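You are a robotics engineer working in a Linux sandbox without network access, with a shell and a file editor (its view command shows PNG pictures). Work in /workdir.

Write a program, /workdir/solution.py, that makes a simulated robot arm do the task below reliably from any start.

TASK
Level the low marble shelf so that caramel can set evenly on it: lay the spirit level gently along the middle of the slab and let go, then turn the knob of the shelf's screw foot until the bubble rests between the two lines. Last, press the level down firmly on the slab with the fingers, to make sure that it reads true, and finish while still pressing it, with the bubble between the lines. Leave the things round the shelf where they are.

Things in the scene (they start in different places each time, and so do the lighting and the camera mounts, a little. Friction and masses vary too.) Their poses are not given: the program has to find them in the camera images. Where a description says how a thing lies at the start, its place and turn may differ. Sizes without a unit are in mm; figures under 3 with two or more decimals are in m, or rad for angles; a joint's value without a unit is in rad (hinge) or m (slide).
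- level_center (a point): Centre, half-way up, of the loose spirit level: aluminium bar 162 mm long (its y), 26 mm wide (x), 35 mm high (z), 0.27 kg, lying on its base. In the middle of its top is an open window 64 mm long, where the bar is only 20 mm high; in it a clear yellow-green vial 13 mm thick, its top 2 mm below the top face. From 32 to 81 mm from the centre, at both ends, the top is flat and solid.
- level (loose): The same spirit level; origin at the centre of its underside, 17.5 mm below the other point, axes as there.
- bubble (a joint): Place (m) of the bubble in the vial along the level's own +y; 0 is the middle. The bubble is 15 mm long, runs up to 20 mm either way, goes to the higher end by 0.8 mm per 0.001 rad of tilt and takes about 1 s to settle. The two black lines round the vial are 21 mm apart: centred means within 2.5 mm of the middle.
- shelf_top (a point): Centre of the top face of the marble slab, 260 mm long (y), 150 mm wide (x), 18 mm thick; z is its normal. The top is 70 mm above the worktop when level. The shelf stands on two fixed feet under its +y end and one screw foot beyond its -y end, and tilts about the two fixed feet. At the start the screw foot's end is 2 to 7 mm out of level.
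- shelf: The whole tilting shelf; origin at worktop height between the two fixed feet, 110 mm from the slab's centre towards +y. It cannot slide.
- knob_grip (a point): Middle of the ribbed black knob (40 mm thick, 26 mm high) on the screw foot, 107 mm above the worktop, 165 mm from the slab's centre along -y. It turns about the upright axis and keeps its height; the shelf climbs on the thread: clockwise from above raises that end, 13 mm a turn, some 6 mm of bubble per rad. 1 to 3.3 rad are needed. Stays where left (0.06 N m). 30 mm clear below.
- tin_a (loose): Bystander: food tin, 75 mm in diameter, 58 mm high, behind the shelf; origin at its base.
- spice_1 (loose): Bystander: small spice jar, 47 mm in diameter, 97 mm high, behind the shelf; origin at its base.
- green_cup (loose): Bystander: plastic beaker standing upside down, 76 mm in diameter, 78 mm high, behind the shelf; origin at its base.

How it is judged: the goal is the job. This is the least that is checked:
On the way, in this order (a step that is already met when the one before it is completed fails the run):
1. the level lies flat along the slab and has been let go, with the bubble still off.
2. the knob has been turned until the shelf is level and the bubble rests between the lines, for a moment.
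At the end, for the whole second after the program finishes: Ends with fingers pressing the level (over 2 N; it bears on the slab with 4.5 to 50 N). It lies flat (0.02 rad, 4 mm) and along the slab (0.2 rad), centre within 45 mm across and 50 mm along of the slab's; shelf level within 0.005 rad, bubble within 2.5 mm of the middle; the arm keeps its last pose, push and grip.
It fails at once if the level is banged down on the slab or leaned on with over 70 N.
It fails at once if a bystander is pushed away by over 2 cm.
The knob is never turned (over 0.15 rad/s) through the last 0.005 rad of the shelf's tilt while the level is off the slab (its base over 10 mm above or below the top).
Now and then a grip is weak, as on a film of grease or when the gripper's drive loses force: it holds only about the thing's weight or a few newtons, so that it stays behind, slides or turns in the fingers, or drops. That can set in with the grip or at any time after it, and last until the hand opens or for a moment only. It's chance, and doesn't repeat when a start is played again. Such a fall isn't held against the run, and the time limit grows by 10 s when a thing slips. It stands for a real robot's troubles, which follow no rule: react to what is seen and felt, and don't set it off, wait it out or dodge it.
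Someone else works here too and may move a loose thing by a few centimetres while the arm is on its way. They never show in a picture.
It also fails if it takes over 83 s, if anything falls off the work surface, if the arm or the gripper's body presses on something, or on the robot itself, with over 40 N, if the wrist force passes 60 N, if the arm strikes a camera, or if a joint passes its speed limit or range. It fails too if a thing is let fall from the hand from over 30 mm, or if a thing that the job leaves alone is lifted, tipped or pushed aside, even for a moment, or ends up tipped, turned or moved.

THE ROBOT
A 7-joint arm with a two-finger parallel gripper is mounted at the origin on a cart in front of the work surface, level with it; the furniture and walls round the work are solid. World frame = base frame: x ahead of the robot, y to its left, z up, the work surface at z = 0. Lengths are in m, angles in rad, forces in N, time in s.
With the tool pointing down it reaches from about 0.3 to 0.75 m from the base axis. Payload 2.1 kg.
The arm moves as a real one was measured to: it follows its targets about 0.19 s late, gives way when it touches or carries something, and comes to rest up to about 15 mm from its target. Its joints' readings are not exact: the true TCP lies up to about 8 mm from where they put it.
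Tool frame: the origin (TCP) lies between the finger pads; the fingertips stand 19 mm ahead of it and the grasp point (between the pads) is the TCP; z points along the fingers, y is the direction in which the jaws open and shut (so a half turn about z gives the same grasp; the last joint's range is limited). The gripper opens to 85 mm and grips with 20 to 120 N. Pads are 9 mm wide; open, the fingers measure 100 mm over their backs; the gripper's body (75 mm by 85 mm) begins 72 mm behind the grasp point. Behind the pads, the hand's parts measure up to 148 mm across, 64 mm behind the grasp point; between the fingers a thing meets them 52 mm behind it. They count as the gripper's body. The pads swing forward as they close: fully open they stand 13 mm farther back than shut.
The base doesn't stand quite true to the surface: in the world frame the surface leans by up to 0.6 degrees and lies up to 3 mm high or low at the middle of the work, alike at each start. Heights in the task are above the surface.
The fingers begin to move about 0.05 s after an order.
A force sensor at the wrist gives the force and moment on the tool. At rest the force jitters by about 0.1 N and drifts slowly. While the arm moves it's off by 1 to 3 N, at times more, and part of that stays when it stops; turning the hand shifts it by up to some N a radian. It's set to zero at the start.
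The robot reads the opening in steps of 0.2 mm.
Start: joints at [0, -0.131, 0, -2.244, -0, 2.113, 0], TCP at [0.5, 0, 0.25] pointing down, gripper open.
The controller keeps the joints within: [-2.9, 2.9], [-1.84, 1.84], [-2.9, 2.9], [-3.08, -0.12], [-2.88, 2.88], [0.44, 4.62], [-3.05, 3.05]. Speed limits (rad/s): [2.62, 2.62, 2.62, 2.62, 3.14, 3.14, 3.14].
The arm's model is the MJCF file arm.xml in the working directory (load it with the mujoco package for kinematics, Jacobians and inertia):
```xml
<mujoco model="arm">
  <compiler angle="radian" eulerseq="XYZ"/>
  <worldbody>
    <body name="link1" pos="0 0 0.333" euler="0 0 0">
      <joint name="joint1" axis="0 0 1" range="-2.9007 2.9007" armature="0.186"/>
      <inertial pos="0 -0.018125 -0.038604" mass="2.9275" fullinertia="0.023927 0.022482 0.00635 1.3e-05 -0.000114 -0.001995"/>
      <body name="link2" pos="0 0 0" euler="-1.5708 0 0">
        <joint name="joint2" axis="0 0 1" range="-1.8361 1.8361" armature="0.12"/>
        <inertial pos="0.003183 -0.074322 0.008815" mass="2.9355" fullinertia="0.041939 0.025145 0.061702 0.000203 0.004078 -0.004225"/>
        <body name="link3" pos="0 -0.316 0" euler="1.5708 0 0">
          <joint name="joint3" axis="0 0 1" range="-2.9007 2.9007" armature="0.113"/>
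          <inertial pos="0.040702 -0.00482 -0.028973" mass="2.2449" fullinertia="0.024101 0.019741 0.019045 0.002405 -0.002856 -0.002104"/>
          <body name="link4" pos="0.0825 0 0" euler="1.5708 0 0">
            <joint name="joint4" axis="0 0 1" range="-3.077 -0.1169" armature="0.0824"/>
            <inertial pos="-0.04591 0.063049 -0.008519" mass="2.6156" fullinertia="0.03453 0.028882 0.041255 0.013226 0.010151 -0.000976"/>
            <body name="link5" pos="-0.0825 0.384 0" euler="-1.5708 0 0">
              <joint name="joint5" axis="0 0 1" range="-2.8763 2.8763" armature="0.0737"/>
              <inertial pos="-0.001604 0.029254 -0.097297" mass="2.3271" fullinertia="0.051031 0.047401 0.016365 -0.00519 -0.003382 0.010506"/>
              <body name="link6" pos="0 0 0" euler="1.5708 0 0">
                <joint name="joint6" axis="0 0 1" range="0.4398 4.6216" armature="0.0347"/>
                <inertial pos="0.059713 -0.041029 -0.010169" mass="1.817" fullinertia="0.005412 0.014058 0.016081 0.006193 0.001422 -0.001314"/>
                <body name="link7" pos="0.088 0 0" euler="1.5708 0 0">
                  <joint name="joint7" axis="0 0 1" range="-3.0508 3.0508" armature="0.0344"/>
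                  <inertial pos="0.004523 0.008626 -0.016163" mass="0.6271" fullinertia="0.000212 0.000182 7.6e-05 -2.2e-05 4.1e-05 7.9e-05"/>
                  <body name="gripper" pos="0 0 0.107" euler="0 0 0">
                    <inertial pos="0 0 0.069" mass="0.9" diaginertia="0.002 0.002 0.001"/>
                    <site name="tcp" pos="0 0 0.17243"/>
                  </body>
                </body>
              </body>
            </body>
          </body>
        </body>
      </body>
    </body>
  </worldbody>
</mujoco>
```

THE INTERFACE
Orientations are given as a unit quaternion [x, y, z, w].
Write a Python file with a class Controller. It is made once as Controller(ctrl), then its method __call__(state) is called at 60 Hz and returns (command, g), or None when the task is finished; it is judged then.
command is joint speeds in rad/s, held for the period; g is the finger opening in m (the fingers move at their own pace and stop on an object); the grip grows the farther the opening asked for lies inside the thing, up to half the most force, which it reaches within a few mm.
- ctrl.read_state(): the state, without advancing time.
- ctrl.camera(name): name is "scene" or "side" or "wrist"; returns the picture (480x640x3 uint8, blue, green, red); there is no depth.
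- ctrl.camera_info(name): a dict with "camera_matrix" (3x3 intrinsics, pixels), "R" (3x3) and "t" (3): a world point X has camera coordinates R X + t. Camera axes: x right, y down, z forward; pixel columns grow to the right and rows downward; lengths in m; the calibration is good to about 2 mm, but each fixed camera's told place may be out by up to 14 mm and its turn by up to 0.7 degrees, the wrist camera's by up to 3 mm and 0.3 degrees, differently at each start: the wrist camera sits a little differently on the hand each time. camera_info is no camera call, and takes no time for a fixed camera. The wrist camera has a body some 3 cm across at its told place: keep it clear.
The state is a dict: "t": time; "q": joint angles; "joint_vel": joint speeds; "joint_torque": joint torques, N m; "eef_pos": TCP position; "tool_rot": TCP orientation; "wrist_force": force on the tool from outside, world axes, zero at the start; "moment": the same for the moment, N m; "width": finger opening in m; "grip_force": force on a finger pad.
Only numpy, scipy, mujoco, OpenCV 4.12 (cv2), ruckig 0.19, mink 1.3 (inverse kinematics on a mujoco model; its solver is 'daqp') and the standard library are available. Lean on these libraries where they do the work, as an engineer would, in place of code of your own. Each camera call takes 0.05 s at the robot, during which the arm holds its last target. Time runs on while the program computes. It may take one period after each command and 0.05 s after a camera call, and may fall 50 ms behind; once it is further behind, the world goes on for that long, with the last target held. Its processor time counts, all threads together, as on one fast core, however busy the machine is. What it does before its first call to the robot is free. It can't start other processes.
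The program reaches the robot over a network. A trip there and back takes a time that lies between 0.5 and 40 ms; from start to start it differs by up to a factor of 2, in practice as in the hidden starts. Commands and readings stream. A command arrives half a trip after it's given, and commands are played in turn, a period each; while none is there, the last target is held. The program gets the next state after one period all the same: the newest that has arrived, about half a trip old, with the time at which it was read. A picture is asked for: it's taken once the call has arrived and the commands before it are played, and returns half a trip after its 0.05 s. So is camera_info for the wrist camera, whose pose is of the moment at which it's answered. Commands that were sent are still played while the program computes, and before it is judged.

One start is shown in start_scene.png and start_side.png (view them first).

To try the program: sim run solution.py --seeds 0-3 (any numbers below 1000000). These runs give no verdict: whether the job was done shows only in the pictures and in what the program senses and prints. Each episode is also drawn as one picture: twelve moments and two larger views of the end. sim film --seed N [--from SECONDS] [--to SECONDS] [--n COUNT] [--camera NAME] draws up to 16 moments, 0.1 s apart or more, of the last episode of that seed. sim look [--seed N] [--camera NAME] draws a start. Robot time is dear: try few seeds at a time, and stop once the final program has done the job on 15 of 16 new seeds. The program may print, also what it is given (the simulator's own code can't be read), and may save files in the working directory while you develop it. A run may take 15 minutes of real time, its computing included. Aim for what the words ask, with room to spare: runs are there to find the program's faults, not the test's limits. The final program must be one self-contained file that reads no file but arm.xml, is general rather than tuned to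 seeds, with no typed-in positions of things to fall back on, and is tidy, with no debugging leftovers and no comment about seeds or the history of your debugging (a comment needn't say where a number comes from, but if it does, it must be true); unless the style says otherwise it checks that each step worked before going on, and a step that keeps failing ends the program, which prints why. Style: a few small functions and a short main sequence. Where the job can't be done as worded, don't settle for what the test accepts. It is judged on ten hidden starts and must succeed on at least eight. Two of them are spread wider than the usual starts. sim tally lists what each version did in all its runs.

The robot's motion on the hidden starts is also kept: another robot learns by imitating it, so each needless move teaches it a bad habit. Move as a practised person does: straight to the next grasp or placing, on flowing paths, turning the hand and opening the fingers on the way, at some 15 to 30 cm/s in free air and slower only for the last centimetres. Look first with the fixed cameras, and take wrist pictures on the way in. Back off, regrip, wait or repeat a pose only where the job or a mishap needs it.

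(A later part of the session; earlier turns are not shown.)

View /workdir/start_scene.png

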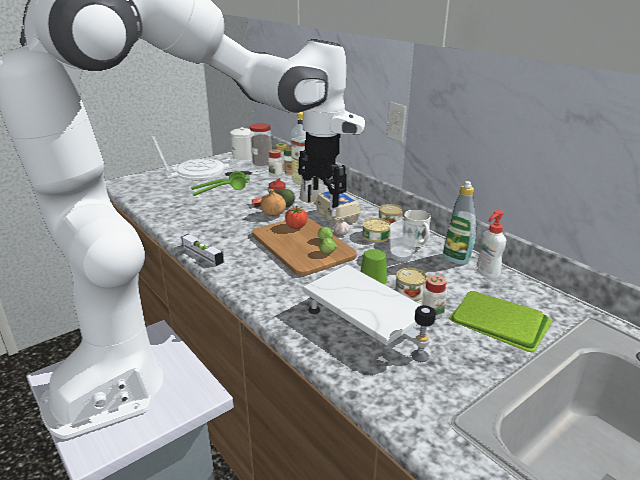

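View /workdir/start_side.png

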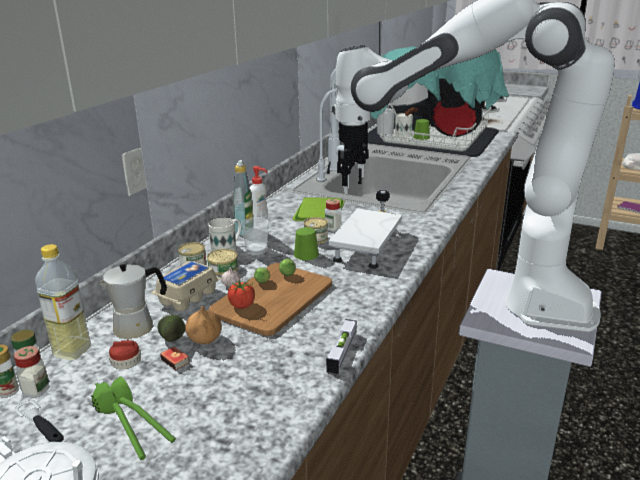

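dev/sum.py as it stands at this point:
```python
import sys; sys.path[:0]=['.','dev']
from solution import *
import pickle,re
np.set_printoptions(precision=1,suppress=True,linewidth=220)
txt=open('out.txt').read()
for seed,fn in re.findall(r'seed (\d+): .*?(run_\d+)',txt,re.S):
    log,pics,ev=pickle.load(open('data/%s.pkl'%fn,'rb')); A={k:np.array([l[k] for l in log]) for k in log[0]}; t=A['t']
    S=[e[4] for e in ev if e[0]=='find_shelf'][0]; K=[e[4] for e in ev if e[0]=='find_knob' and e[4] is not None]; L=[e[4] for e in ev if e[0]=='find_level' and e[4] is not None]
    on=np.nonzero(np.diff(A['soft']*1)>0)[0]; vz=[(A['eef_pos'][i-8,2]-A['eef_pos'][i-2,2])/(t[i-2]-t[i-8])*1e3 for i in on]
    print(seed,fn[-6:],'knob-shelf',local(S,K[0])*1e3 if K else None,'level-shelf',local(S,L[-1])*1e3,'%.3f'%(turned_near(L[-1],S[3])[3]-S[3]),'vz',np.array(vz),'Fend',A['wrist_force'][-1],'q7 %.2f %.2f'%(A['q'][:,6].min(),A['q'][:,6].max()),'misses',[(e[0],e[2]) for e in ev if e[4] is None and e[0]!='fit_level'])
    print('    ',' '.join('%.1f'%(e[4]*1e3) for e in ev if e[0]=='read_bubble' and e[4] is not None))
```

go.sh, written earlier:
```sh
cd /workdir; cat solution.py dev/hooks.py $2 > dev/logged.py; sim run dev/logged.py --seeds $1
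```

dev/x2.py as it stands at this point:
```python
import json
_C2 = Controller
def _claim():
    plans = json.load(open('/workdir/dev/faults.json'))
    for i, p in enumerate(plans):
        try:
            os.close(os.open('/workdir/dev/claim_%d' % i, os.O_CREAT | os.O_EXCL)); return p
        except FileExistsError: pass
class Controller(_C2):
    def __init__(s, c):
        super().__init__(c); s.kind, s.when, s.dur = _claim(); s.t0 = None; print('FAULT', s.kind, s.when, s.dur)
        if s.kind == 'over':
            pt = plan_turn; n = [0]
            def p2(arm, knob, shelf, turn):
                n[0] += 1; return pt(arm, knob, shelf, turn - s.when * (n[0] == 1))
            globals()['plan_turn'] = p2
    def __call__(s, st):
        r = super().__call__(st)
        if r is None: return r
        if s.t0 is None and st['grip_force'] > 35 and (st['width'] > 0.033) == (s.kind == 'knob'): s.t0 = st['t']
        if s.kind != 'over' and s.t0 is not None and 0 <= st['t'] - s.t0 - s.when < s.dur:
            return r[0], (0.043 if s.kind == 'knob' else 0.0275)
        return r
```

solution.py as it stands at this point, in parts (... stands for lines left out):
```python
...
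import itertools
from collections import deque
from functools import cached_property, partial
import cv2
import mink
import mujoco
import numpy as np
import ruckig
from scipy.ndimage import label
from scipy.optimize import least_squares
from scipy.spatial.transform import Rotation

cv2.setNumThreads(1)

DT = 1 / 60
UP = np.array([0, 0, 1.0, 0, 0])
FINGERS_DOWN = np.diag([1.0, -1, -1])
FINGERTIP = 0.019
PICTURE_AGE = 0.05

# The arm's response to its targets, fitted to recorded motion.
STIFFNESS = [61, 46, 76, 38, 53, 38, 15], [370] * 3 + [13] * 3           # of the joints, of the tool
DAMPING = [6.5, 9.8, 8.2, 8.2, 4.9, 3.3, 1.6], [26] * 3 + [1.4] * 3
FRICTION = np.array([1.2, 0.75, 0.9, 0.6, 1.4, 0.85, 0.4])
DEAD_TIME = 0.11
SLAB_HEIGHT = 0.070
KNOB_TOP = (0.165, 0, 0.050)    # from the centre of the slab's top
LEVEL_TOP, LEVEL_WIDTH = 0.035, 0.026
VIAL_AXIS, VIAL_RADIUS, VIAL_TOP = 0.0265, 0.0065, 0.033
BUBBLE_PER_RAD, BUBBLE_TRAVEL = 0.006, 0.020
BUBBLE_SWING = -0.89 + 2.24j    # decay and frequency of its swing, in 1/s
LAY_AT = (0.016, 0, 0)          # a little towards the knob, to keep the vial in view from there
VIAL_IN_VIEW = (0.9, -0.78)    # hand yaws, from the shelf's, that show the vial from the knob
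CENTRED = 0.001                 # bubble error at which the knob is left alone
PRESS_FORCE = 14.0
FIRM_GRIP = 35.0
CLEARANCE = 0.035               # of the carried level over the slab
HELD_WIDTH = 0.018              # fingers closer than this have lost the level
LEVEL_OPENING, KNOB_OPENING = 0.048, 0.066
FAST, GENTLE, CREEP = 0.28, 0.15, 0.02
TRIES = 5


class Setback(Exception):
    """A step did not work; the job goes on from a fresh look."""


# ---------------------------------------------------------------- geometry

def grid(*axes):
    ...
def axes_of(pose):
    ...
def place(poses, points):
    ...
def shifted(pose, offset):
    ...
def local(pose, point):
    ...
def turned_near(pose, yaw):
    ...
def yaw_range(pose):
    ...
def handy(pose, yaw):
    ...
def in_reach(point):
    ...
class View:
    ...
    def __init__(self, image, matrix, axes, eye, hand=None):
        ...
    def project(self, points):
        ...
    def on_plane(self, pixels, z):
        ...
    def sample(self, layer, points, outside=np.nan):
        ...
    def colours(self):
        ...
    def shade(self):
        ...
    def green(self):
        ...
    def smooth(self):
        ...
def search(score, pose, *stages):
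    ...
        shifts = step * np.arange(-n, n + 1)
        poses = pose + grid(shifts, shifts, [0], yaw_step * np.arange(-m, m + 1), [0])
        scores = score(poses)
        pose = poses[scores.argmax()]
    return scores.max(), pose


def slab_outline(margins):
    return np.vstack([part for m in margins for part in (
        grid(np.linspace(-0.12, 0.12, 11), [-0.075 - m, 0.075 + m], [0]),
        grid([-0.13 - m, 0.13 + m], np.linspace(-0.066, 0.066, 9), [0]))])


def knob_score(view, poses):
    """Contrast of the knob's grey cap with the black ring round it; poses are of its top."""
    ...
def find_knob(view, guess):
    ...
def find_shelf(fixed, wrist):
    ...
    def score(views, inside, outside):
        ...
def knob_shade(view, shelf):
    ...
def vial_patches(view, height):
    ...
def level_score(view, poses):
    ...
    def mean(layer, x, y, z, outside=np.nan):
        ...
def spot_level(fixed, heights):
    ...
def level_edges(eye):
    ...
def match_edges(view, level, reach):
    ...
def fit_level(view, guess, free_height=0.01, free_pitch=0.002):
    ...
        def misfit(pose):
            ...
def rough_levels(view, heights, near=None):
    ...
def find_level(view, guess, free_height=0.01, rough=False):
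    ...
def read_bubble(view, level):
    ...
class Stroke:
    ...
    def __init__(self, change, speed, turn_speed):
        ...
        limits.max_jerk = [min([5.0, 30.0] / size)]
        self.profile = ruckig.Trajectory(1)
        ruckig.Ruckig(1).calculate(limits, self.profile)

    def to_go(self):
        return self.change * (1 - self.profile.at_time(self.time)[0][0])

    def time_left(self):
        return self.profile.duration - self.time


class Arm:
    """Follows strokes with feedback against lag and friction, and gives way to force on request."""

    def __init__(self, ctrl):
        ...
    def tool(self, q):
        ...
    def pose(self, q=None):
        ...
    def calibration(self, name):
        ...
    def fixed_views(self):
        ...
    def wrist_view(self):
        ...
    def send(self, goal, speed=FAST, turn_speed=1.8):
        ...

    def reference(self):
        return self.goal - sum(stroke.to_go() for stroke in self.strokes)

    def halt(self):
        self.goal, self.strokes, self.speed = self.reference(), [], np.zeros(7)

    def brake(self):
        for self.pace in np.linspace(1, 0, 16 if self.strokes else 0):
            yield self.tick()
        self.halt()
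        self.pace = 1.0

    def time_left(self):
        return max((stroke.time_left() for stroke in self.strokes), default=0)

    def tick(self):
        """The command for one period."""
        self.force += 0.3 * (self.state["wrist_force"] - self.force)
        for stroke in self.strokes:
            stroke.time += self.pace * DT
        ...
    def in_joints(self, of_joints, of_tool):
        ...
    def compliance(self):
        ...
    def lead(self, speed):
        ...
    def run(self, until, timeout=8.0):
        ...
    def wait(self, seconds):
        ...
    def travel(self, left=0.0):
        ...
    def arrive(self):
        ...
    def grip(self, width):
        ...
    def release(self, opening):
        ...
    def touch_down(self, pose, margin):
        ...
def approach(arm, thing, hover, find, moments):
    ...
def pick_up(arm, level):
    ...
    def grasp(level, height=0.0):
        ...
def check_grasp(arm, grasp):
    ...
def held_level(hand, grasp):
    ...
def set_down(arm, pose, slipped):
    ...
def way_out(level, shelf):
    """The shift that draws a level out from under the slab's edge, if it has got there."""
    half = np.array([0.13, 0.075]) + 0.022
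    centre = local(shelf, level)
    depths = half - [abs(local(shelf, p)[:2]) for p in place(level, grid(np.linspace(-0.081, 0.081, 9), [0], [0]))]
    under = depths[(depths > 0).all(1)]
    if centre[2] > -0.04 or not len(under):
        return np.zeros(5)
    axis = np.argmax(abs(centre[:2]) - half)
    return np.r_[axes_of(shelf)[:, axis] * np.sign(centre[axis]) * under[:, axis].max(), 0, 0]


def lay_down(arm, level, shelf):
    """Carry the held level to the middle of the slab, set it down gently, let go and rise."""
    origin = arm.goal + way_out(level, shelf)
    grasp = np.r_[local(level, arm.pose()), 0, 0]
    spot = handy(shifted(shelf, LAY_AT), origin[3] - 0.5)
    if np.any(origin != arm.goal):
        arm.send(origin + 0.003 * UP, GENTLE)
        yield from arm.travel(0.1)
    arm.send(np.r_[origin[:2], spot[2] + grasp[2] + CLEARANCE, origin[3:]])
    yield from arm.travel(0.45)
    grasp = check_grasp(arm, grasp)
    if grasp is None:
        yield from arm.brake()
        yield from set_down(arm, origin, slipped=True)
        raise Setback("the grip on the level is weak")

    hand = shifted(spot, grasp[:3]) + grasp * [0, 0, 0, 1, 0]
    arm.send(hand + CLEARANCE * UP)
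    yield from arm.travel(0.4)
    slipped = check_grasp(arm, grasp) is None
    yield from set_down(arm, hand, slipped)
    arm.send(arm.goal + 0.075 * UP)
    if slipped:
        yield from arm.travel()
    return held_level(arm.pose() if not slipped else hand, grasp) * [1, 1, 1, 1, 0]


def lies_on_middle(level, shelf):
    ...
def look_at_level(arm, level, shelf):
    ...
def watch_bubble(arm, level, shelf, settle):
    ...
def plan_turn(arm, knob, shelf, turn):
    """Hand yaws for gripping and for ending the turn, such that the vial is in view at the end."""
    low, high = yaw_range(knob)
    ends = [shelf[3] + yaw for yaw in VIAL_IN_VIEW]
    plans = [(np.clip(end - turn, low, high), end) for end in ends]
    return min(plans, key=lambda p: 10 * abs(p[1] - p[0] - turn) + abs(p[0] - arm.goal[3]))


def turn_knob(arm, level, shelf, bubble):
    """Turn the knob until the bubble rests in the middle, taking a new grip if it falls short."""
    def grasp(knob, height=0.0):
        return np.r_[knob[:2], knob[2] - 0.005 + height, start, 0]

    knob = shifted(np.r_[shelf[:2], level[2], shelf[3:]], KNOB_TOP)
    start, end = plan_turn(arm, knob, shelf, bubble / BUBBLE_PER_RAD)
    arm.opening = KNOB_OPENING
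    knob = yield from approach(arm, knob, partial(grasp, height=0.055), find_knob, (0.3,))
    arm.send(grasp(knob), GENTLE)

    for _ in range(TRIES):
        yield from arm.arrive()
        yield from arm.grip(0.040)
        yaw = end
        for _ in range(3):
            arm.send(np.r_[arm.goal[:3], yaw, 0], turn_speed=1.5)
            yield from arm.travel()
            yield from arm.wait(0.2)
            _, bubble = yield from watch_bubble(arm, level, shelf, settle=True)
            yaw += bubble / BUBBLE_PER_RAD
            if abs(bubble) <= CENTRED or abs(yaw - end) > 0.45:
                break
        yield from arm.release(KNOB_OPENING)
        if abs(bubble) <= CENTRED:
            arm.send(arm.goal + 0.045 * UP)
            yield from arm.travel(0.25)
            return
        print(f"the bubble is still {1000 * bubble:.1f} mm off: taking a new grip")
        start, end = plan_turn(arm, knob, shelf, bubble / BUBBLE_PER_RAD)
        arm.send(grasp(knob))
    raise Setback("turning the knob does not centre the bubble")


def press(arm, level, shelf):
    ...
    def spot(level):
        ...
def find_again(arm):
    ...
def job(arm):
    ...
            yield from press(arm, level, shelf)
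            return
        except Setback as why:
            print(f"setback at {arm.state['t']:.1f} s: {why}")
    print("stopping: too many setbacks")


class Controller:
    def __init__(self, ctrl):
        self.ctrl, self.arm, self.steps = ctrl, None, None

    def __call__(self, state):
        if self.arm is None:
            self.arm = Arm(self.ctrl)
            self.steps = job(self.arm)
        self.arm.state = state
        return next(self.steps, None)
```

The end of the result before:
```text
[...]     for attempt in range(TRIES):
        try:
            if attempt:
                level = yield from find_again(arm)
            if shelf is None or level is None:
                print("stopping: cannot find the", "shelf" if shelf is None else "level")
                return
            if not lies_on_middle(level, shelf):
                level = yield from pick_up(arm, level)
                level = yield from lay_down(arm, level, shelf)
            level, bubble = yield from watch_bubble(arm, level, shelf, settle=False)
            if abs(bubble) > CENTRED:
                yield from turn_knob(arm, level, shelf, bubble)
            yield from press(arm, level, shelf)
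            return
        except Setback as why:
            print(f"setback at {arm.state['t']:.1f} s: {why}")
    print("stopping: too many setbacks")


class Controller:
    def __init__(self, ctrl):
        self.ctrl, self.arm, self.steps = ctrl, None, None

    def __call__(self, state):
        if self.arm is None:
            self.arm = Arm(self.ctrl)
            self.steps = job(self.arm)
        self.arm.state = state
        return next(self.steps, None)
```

```bash
cd /workdir; python - <<'E'
s=open('solution.py').read()
def R(a,b,n=1):
    global s
    assert a in s,a
    s=s.replace(a,b)
def between(a,b,new):
    global s
    i=s.index(a); j=s.index(b,i); s=s[:i]+new+s[j:]
between("FINGERTIP = 0.019","class Setback",'''FINGERTIP = 0.019               # ahead of the TCP
PICTURE_AGE = 0.05              # of a picture when the camera call returns

# The arm's response to its targets, fitted to recorded motion; pairs are (joints, tool).
STIFFNESS = [61, 46, 76, 38, 53, 38, 15], [370] * 3 + [13] * 3
DAMPING = [6.5, 9.8, 8.2, 8.2, 4.9, 3.3, 1.6], [26] * 3 + [1.4] * 3
FRICTION = np.array([1.2, 0.75, 0.9, 0.6, 1.4, 0.85, 0.4])
DEAD_TIME = 0.11

SLAB_HEIGHT = 0.070
KNOB_TOP = (0.165, 0, 0.050)    # from the centre of the slab's top
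KNOB_WIDTH = 0.040
LEVEL_TOP, LEVEL_WIDTH = 0.035, 0.026
VIAL_AXIS, VIAL_RADIUS, VIAL_TOP = 0.0265, 0.0065, 0.033
BUBBLE_PER_RAD, BUBBLE_TRAVEL = 0.006, 0.020
BUBBLE_SWING = -0.89 + 2.24j    # decay and angular frequency of its swing, in 1/s

LAY_AT = (0.016, 0, 0)          # a little towards the knob, to keep the vial in view from there
VIAL_IN_VIEW = (0.9, -0.78)     # hand yaws, from the shelf's, that show the vial from the knob
CENTRED = 0.001                 # bubble error at which the knob is left alone
CLEARANCE = 0.035               # of the carried level over the slab
HELD_WIDTH = 0.018              # fingers closer than this have lost the level
LEVEL_OPENING, KNOB_OPENING = 0.048, 0.066
FIRM_GRIP, PRESS_FORCE = 35.0, 14.0
FAST, GENTLE, CREEP = 0.28, 0.15, 0.02
TRIES = 5


''')
between("    def brake(self)","    def time_left(self):\n        return max(",'''    def brake(self):
        """Bring the strokes to a smooth stop along their path."""
        while self.strokes and self.pace > 0.1:
            self.pace -= 4 * DT
            yield self.tick()
        self.halt()
        self.pace = 1.0

''')
R("""    depths = half - [abs(local(shelf, p)[:2]) for p in place(level, grid(np.linspace(-0.081, 0.081, 9), [0], [0]))]
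""","""    bar = place(level, grid(np.linspace(-0.081, 0.081, 9), [0], [0]))
    depths = half - [abs(local(shelf, point)[:2]) for point in bar]
""")
R("arm.grip(0.040)","arm.grip(KNOB_WIDTH)")
R("held_level(arm.pose() if not slipped else hand, grasp)","held_level(hand if slipped else arm.pose(), grasp)")
R("def slab_outline(margins):\n",'def slab_outline(margins):\n    """Points round the slab\'s top, at each of these distances outside its edge."""\n')
between("def turn_knob","def press",'''def turn_and_trim(arm, level, shelf, end):
    """Turn the gripped knob to this hand yaw, then trim as far as the vial stays in view."""
    yaw = end
    for _ in range(3):
        arm.send(np.r_[arm.goal[:3], yaw, 0], turn_speed=1.5)
        yield from arm.travel()
        yield from arm.wait(0.2)
        _, bubble = yield from watch_bubble(arm, level, shelf, settle=True)
        yaw += bubble / BUBBLE_PER_RAD
        if abs(bubble) <= CENTRED or abs(yaw - end) > 0.45:
            break
    return bubble


def turn_knob(arm, level, shelf, bubble):
    """Turn the knob until the bubble rests in the middle, taking a new grip if it falls short."""
    def grasp(knob, height=0.0):
        return np.r_[knob[:2], knob[2] - 0.005 + height, start, 0]

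    knob = shifted(np.r_[shelf[:2], level[2], shelf[3:]], KNOB_TOP)
    start, end = plan_turn(arm, knob, shelf, bubble / BUBBLE_PER_RAD)
    arm.opening = KNOB_OPENING
    knob = yield from approach(arm, knob, partial(grasp, height=0.055), find_knob, (0.3,))
    for _ in range(TRIES):
        arm.send(grasp(knob), GENTLE)
        yield from arm.arrive()
        yield from arm.grip(KNOB_WIDTH)
        bubble = yield from turn_and_trim(arm, level, shelf, end)
        yield from arm.release(KNOB_OPENING)
        if abs(bubble) <= CENTRED:
            arm.send(arm.goal + 0.045 * UP)
            yield from arm.travel(0.25)
            return
        print(f"the bubble is still {1000 * bubble:.1f} mm off: taking a new grip")
        start, end = plan_turn(arm, knob, shelf, bubble / BUBBLE_PER_RAD)
    raise Setback("turning the knob does not centre the bubble")


''')
s=s[:s.index("class Controller")]+'''class Controller:
    def __init__(self, ctrl):
        self.arm = Arm(ctrl)
        self.steps = job(self.arm)

    def __call__(self, state):
        self.arm.state = state
        return next(self.steps, None)
'''
open('solution.py','w').write(s)
s=open('dev/x2.py').read()
s=s.replace("        if s.kind != 'over' and","""        if s.kind == 'weak':
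            if s.t0 is not None and st['t'] - s.t0 > s.when and s.dur:
                if r[1] > 0.03: s.dur = 0
                else: return r[0], 0.0252
            return r
        if s.kind != 'over' and""")
open('dev/x2.py','w').write(s)
E
sed -n '/^def fit_level/,/^    def in_joints/p' solution.py; awk 'length>105' solution.py
rm -f dev/claim_*; echo '[["weak",0.15,1],["weak",1.0,1]]' > dev/faults.json
sh dev/go.sh 26-27 dev/x2.py | grep -v drawn | tee out.txt; python dev/sum.py
```

```text
def fit_level(view, guess, free_height=0.01, free_pitch=0.002):
    """Fit the level's edges to the picture, starting within some mm; None if they don't fit."""
    freedom = np.array([0.02, 0.02, free_height, 0.2, free_pitch])
    level = guess
    for reach in (0.006, 0.003):
        kinds, points, found, normals = match_edges(view, level, reach)
        if len(points) < 14:
            return None

        def misfit(pose):
            gaps = ((view.project(place(pose, points)) - found) * normals).sum(1)
            return np.r_[gaps, (pose - guess) / freedom]

        fit = least_squares(misfit, level, loss="soft_l1", f_scale=0.7, x_scale=freedom,
                            ftol=0.01, max_nfev=10)
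        level = fit.x
    good = abs(fit.fun[:len(points)]) < 1.3
    fits = good.mean() > 0.7 and good[kinds == "vial"].sum() >= 7 and good[kinds == "cap"].sum() >= 4
    return level if fits else None


def rough_levels(view, heights, near=None):
    """The best rough poses, one per green patch, which may be only a part of the vial."""
    options = []
    for patch in itertools.chain(*(vial_patches(view, height) for height in heights)):
        yaws = [patch[3]]
        if near is not None:
            if np.linalg.norm(patch[:2] - near[:2]) > 0.12:
                continue
            yaws = [turned_near(patch, near[3])[3], near[3]]
        poses = np.array([patch + [s * np.cos(yaw), s * np.sin(yaw), 0, yaw - patch[3], 0]
                          for yaw in yaws for s in np.linspace(-0.021, 0.021, 15)])
        scores = level_score(view, poses)
        options.append((scores.max(), poses[scores.argmax()]))
    return sorted(options, key=lambda option: -option[0])[:2 * len(heights)]


def find_level(view, guess, free_height=0.01, rough=False):
    """The level in a wrist picture, at or near the guess; if rough, a blurred one will do."""
    if (level := fit_level(view, guess, free_height)) is not None:
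        return level
    for score, start in rough_levels(view, [guess[2]], near=guess):
        if (level := fit_level(view, start, free_height)) is not None:
            return level
        if rough and score > 0.45:
            return start
    return None


def read_bubble(view, level):
    """Place of the white bubble along the level's x; None if it isn't seen."""
    places = np.linspace(-0.026, 0.026, 261)
    strip = place(level, grid(places, [-0.0015, 0, 0.0015], [VIAL_TOP])).reshape(-1, 3, 3)
    blue, green = (view.sample(c, strip).mean(1) for c in view.colours[:2])
    runs, count = label((blue > 0.82 * green) & (green > 0.45 * np.nanmedian(green)))
    bubble = max((places[runs == i + 1] for i in range(count)), key=len, default=[0])
    return np.mean(bubble) if 0.006 < np.ptp(bubble) < 0.016 else None


# ---------------------------------------------------------------- the arm

class Stroke:
    """A straight, jerk-limited change of pose. Strokes that overlap in time add up and blend."""

    def __init__(self, change, speed, turn_speed):
        self.change, self.time = change, 0.0
        size = np.maximum([np.linalg.norm(change[:3]), np.linalg.norm(change[3:])], 1e-4)
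        limits = ruckig.InputParameter(1)
        limits.target_position = [1.0]
        limits.max_velocity = [min([speed, turn_speed] / size)]
        limits.max_acceleration = [min([0.8, 5.0] / size)]
        limits.max_jerk = [min([5.0, 30.0] / size)]
        self.profile = ruckig.Trajectory(1)
        ruckig.Ruckig(1).calculate(limits, self.profile)

    def to_go(self):
        return self.change * (1 - self.profile.at_time(self.time)[0][0])

    def time_left(self):
        return self.profile.duration - self.time


class Arm:
    """Follows strokes with feedback against lag and friction, and gives way to force on request."""

    def __init__(self, ctrl):
        self.ctrl = ctrl
        model = mujoco.MjModel.from_xml_path("arm.xml")
        self.plan, self.probe = mink.Configuration(model), mink.Configuration(model)
        self.reach = mink.FrameTask("tcp", "site", position_cost=1.0, orientation_cost=0.5)
        self.elbow = mink.PostureTask(model, cost=[0, 0, 0.3, 0, 0, 0, 0])
        self.limits = [mink.ConfigurationLimit(model, min_distance_from_limits=0.06),
                       mink.VelocityLimit(model, {f"joint{i}": 2.2 for i in range(1, 8)})]

        self.state = ctrl.read_state()
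        self.target = np.array(self.state["q"])
        self.plan.update(self.target)
        self.elbow.set_target(self.target)
        self.goal, self.strokes, self.trim = self.pose(self.target), [], np.zeros(7)
        self.opening = self.state["width"]
        self.force = np.zeros(3)
        self.wanted_force = None
        self.holding, self.pace = False, 1.0
        self.speed, self.ahead, self.history = np.zeros(7), np.zeros(7), deque(maxlen=20)

        self.lens, axes, eye = self.calibration("wrist")
        tool_axes, tcp = self.tool(self.target)
        self.mount = tool_axes.T @ axes, tool_axes.T @ (eye - tcp)

    def tool(self, q):
        self.probe.update(q)
        site = self.probe.data.site("tcp")
        return site.xmat.reshape(3, 3).copy(), site.xpos.copy()

    def pose(self, q=None):
        axes, tcp = self.tool(self.state["q"] if q is None else q)
        yaw, pitch, _ = Rotation.from_matrix(axes @ FINGERS_DOWN).as_euler("ZYX")
        rough = self.state["q"][0] - self.state["q"][6]
        return np.r_[tcp, yaw + 2 * np.pi * round((rough - yaw) / (2 * np.pi)), pitch]

    def calibration(self, name):
        info = self.ctrl.camera_info(name)
        axes = np.transpose(info["R"])
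        return np.array(info["camera_matrix"]), axes, -axes @ info["t"]

    def fixed_views(self):
        return [View(self.ctrl.camera(name), *self.calibration(name)) for name in ("scene", "side")]

    def wrist_view(self):
        image = self.ctrl.camera("wrist")[:378]     # the hand fills the rows below
        after = self.ctrl.read_state()
        q = after["q"] - PICTURE_AGE * after["joint_vel"]
        axes, tcp = self.tool(q)
        return View(image, self.lens, axes @ self.mount[0], tcp + axes @ self.mount[1], self.pose(q))

    def send(self, goal, speed=FAST, turn_speed=1.8):
        self.strokes.append(Stroke(goal - self.goal, speed, turn_speed))
        self.goal = goal.copy()

    def reference(self):
        return self.goal - sum(stroke.to_go() for stroke in self.strokes)

    def halt(self):
        self.goal, self.strokes, self.speed = self.reference(), [], np.zeros(7)

    def brake(self):
        """Bring the strokes to a smooth stop along their path."""
        while self.strokes and self.pace > 0.1:
            self.pace -= 4 * DT
            yield self.tick()
        self.halt()
        self.pace = 1.0

    def time_left(self):
        return max((stroke.time_left() for stroke in self.strokes), default=0)

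    def tick(self):
        """The command for one period."""
        self.force += 0.3 * (self.state["wrist_force"] - self.force)
        for stroke in self.strokes:
            stroke.time += self.pace * DT
        self.strokes = [stroke for stroke in self.strokes if stroke.time_left() > 0]
        if self.wanted_force is not None:
            give = 2.2 * self.compliance() @ (self.force - self.wanted_force)
            self.goal[:3] += DT * give / max(1, np.linalg.norm(give) / 0.035)

        pose = self.reference()
        self.reach.set_target(mink.SE3.from_rotation_and_translation(
            mink.SO3.from_matrix(axes_of(pose) @ FINGERS_DOWN), pose[:3]))
        speed = mink.solve_ik(self.plan, [self.reach, self.elbow], DT, "daqp", 1e-5, limits=self.limits)
        self.plan.integrate_inplace(speed, DT)

        self.history.append((self.state["t"], self.plan.q))
        error = next(q for t, q in self.history if t >= self.state["t"] - DEAD_TIME) - self.state["q"]
        if self.wanted_force is None:
            gain = 3.0 / (1 + 10 * speed @ speed)
            self.trim = np.clip(self.trim + gain * DT * error, -0.04, 0.04)
            self.ahead += 0.5 * (self.lead(speed) - self.ahead)
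        self.speed = speed * (self.wanted_force is None)
        target = self.plan.q + self.ahead + self.trim
        command = np.clip((target - self.target) / DT, -2.4, 2.4)
        self.target = self.target + command * DT
        return command, self.opening

    def in_joints(self, of_joints, of_tool):
        edges += [("cap", (0.077 * end, s, LEVEL_TOP), end * x, y) for s in np.linspace(-0.009, 0.009, 5)]
seed 26: ran (28.93 s, 0.16 s of it while the program computed)
  peaks (forces smoothed over 0.04 s; joint_speed as a share of its limit): {'wrist_N': 14.83, 'joint_speed': 0.65}
  printed:
    FAULT weak 0.15 1
    setback at 8.0 s: the grip on the level is weak
    done: pressing with 14.2 N, bubble -0.1 mm off
    run_21110358199
seed 27: ran (22.4 s, 0.12 s of it while the program computed)
  peaks (forces smoothed over 0.04 s; joint_speed as a share of its limit): {'wrist_N': 14.62, 'joint_speed': 0.63}; upsets: ['level was moved 32 mm at 0.8 s']
  printed:
    FAULT weak 1.0 1
    done: pressing with 14.3 N, bubble -0.9 mm off
    run_21078763209
2 run
26 358199 knob-shelf [167.2 -13.   46.8] level-shelf [15.7 -1.7 -2.3] 0.017 vz [83.4 18.4  2.1 23.7 95.  21.4] Fend [-1.4  0.6 14.1] q7 -0.22 2.03 misses []
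     -2.1 -6.8 -11.1 -3.0 -0.6 0.3 -0.1 -0.8 -1.5 -1.1 -0.3 0.5 0.7 -0.4 0.3 0.1 -0.1 -0.2
27 763209 knob-shelf [166.8 -10.5  43.8] level-shelf [18.3  1.8 -4.5] 0.022 vz [-1.  19.9 -3.  15.4] Fend [-3.4  0.6 14.3] q7 -0.99 2.07 misses []
     -17.5 -17.9 -17.9 -1.2 0.5 0.9 0.5 -0.2 -0.9 -0.7 -0.7 -0.9 -0.9
```

```bash
cd /workdir; python - <<'E'
s=open('solution.py').read()
s=s.replace('''LEVEL_TOP), end * x, y) for s in np.linspace(-0.009, 0.009, 5)]''','''LEVEL_TOP), end * x, y)
                  for s in np.linspace(-0.009, 0.009, 5)]''')
s=s.replace('''"""Follows strokes with feedback against lag and friction, and gives way to force on request."""''','''"""Follows strokes, making up for lag and friction; gives way while a wanted force is set."""''')
s=s.replace("Place of the white bubble","Place of the colourless bubble")
open('solution.py','w').write(s)
E
sim run solution.py --seeds 1000-1007 | tee f1.txt
```

```text
seed 1000: ran (18.7 s, 0.08 s of it while the program computed)
  peaks (forces smoothed over 0.04 s; joint_speed as a share of its limit): {'wrist_N': 15.13, 'joint_speed': 0.66}; upsets: ['level was moved 30 mm at 0.8 s']
  printed:
    done: pressing with 14.3 N, bubble +0.4 mm off
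seed 1001: ran (19.72 s, 0.17 s of it while the program computed)
  peaks (forces smoothed over 0.04 s; joint_speed as a share of its limit): {'wrist_N': 13.38, 'joint_speed': 0.66}; upsets: ['level was moved 31 mm at 1.2 s']
  printed:
    setback at 13.7 s: the bubble is not seen
    done: pressing with 13.7 N, bubble +0.1 mm off
seed 1002: ran (18.31 s, 0.17 s of it while the program computed)
  peaks (forces smoothed over 0.04 s; joint_speed as a share of its limit): {'wrist_N': 14.83, 'joint_speed': 0.65}
  printed:
    done: pressing with 14.2 N, bubble +0.1 mm off
seed 1003: ran (18.5 s, 0.12 s of it while the program computed)
  peaks (forces smoothed over 0.04 s; joint_speed as a share of its limit): {'wrist_N': 14.19, 'joint_speed': 0.65}; upsets: ['level was moved 34 mm at 1.1 s']
  printed:
    done: pressing with 14.2 N, bubble -0.2 mm off
seed 1004: ran (25.52 s, 0.18 s of it while the program computed)
  peaks (forces smoothed over 0.04 s; joint_speed as a share of its limit): {'wrist_N': 14.81, 'joint_speed': 0.63}; upsets: ['level was moved 32 mm at 1.1 s']
  printed:
    setback at 7.5 s: the grip on the level is weak
    done: pressing with 14.3 N, bubble -1.1 mm off
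seed 1005: ran (19.08 s)
  peaks (forces smoothed over 0.04 s; joint_speed as a share of its limit): {'wrist_N': 14.82, 'joint_speed': 0.66}
  printed:
    done: pressing with 14.2 N, bubble -0.7 mm off
seed 1006: ran (17.97 s, 0.21 s of it while the program computed)
  peaks (forces smoothed over 0.04 s; joint_speed as a share of its limit): {'wrist_N': 17.94, 'joint_speed': 0.65}; upsets: ['level was moved 27 mm at 1.1 s']
  printed:
    done: pressing with 14.5 N, bubble -0.1 mm off
seed 1007: ran (20.35 s, 0.12 s of it while the program computed)
  peaks (forces smoothed over 0.04 s; joint_speed as a share of its limit): {'wrist_N': 14.18, 'joint_speed': 0.65}; upsets: ['level was moved 19 mm at 1.3 s']
  printed:
    done: pressing with 14.1 N, bubble +0.2 mm off
seed 1000 drawn, picture: /workdir/pics/film_49_1000.png
seed 1001 drawn, picture: /workdir/pics/film_49_1001.png
seed 1002 drawn, picture: /workdir/pics/film_49_1002.png
seed 1003 drawn, picture: /workdir/pics/film_49_1003.png
seed 1004 drawn, picture: /workdir/pics/film_49_1004.png
seed 1005 drawn, picture: /workdir/pics/film_49_1005.png
seed 1006 drawn, picture: /workdir/pics/film_49_1006.png
seed 1007 drawn, picture: /workdir/pics/film_49_1007.png
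8 run
```

```bash
cd /workdir; sh dev/go.sh 1001 | grep -v drawn | tee out.txt;  sh dev/go.sh 1004 | grep -v drawn | tee -a out.txt; python dev/sum.py; set -- $(grep -o 'run_[0-9]*' out.txt | cut -c5-); python dev/show.py $1 8 20 | head -30; cp pics/w.png pics/a.png; python dev/show.py $2 3 11 | head -12
```

View /workdir/pics/a.png

View /workdir/pics/w.png

```text
seed 1001: ran (19.44 s, 0.12 s of it while the program computed)
  peaks (forces smoothed over 0.04 s; joint_speed as a share of its limit): {'wrist_N': 14.75, 'joint_speed': 0.66}; upsets: ['level was moved 31 mm at 1.1 s']
  printed:
    done: pressing with 14.1 N, bubble -0.3 mm off
    run_21481104550
1 run
seed 1004: ran (17.41 s, 0.07 s of it while the program computed)
  peaks (forces smoothed over 0.04 s; joint_speed as a share of its limit): {'wrist_N': 14.86, 'joint_speed': 0.63}; upsets: ['level was moved 32 mm at 0.9 s']
  printed:
    done: pressing with 14.5 N, bubble -0.6 mm off
    run_21555580339
1 run
1001 104550 knob-shelf [172.9  -6.4  46. ] level-shelf [18.  -0.1 -3.4] 0.030 vz [80.  20.1 93.9 18. ] Fend [-0.7 -1.1 14.3] q7 -0.00 2.39 misses []
     3.2 -5.4 -12.9 -2.6 -0.4 0.4 -0.2 -0.8 -1.4 -0.4 0.2 0.4 0.7 -0.4 -0.0 -0.0 -0.2 -0.3
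1004 580339 knob-shelf [165.8 -14.5  48.5] level-shelf [17.1 -1.2 -1.3] 0.016 vz [-3.2 25.1  0.  20.1] Fend [-2.5  0.7 14.2] q7 -0.00 2.02 misses []
     -11.0 -9.0 -7.7 -2.1 0.1 0.9 0.9 0.3 -0.8 -0.3 -0.7 -0.9 -0.9
0.00 2 find_shelf [ 0.5502 -0.0735  0.07   -1.611   0.    ]
0.00 2 spot_level [0.391  0.2425 0.     2.5373 0.    ]
1.06 3 find_level [ 0.3991  0.2451 -0.0048 -0.5564 -0.    ]
1.56 4 find_level [ 0.4176  0.2765 -0.0047 -0.5616  0.    ]
2.02 5 find_level [ 0.4188  0.2763 -0.0013 -0.5549 -0.0006]
3.34 6 fit_level [ 0.4205  0.2793  0.0259 -0.5553 -0.0014]
4.89 7 fit_level [ 0.5264 -0.031   0.1024 -1.4387  0.0006]
6.55 8 find_level [ 0.5508 -0.0906  0.066  -1.6088  0.0002]
6.55 8 read_bubble 3.2
6.85 9 find_level [ 0.5512 -0.0907  0.0657 -1.609   0.0003]
6.85 9 read_bubble -5.4
7.15 10 find_level [ 0.5511 -0.0916  0.0667 -1.6091  0.0004]
7.15 10 read_bubble -12.9
8.08 11 find_knob [ 0.5369 -0.246   0.116  -1.611   0.    ]
11.10 12 find_level [ 0.5434 -0.0899  0.0647 -1.6179  0.0001]
11.10 12 read_bubble -2.6
11.41 13 find_level [ 0.5429 -0.0898  0.0644 -1.618   0.0002]
11.41 13 read_bubble -0.4
11.72 14 find_level [ 0.5429 -0.0899  0.0644 -1.6173  0.0003]
11.72 14 read_bubble 0.4
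12.03 15 find_level [ 0.5429 -0.0898  0.0643 -1.6174  0.0003]
12.03 15 read_bubble -0.2
12.34 16 find_level [ 0.5428 -0.0898  0.0644 -1.6167  0.0004]
12.34 16 read_bubble -0.8
12.64 17 find_level [ 0.5428 -0.0898  0.0644 -1.6165  0.0004]
12.64 17 read_bubble -1.4
13.54 18 find_level [ 0.5424 -0.0895  0.0646 -1.6193 -0.    ]
13.54 18 read_bubble -0.4
13.85 19 find_level [ 0.542  -0.0894  0.0644 -1.6169 -0.    ]
13.85 19 read_bubble 0.2
0.00 2 find_shelf [ 0.4831 -0.1658  0.07   -1.4666 -0.    ]
0.00 2 spot_level [0.3864 0.2321 0.     1.6325 0.    ]
1.02 3 find_level [ 0.3474  0.2159 -0.0038 -1.469   0.    ]
1.52 4 find_level [ 0.3489  0.2206 -0.0014 -1.4562 -0.0002]
1.99 5 find_level [ 0.349   0.222  -0.0001 -1.4617 -0.0006]
3.58 6 fit_level [ 0.3508  0.2248  0.0294 -1.4551  0.0012]
5.28 7 fit_level [ 0.4651 -0.1202  0.1023 -1.4675  0.0024]
6.81 8 find_level [ 0.4854 -0.1818  0.0685 -1.4742  0.0002]
6.81 8 read_bubble -11.0
7.11 9 find_level [ 0.4858 -0.182   0.0679 -1.4737  0.0003]
7.11 9 read_bubble -9.0
7.42 10 find_level [ 0.4855 -0.1824  0.0685 -1.4723  0.0004]
```

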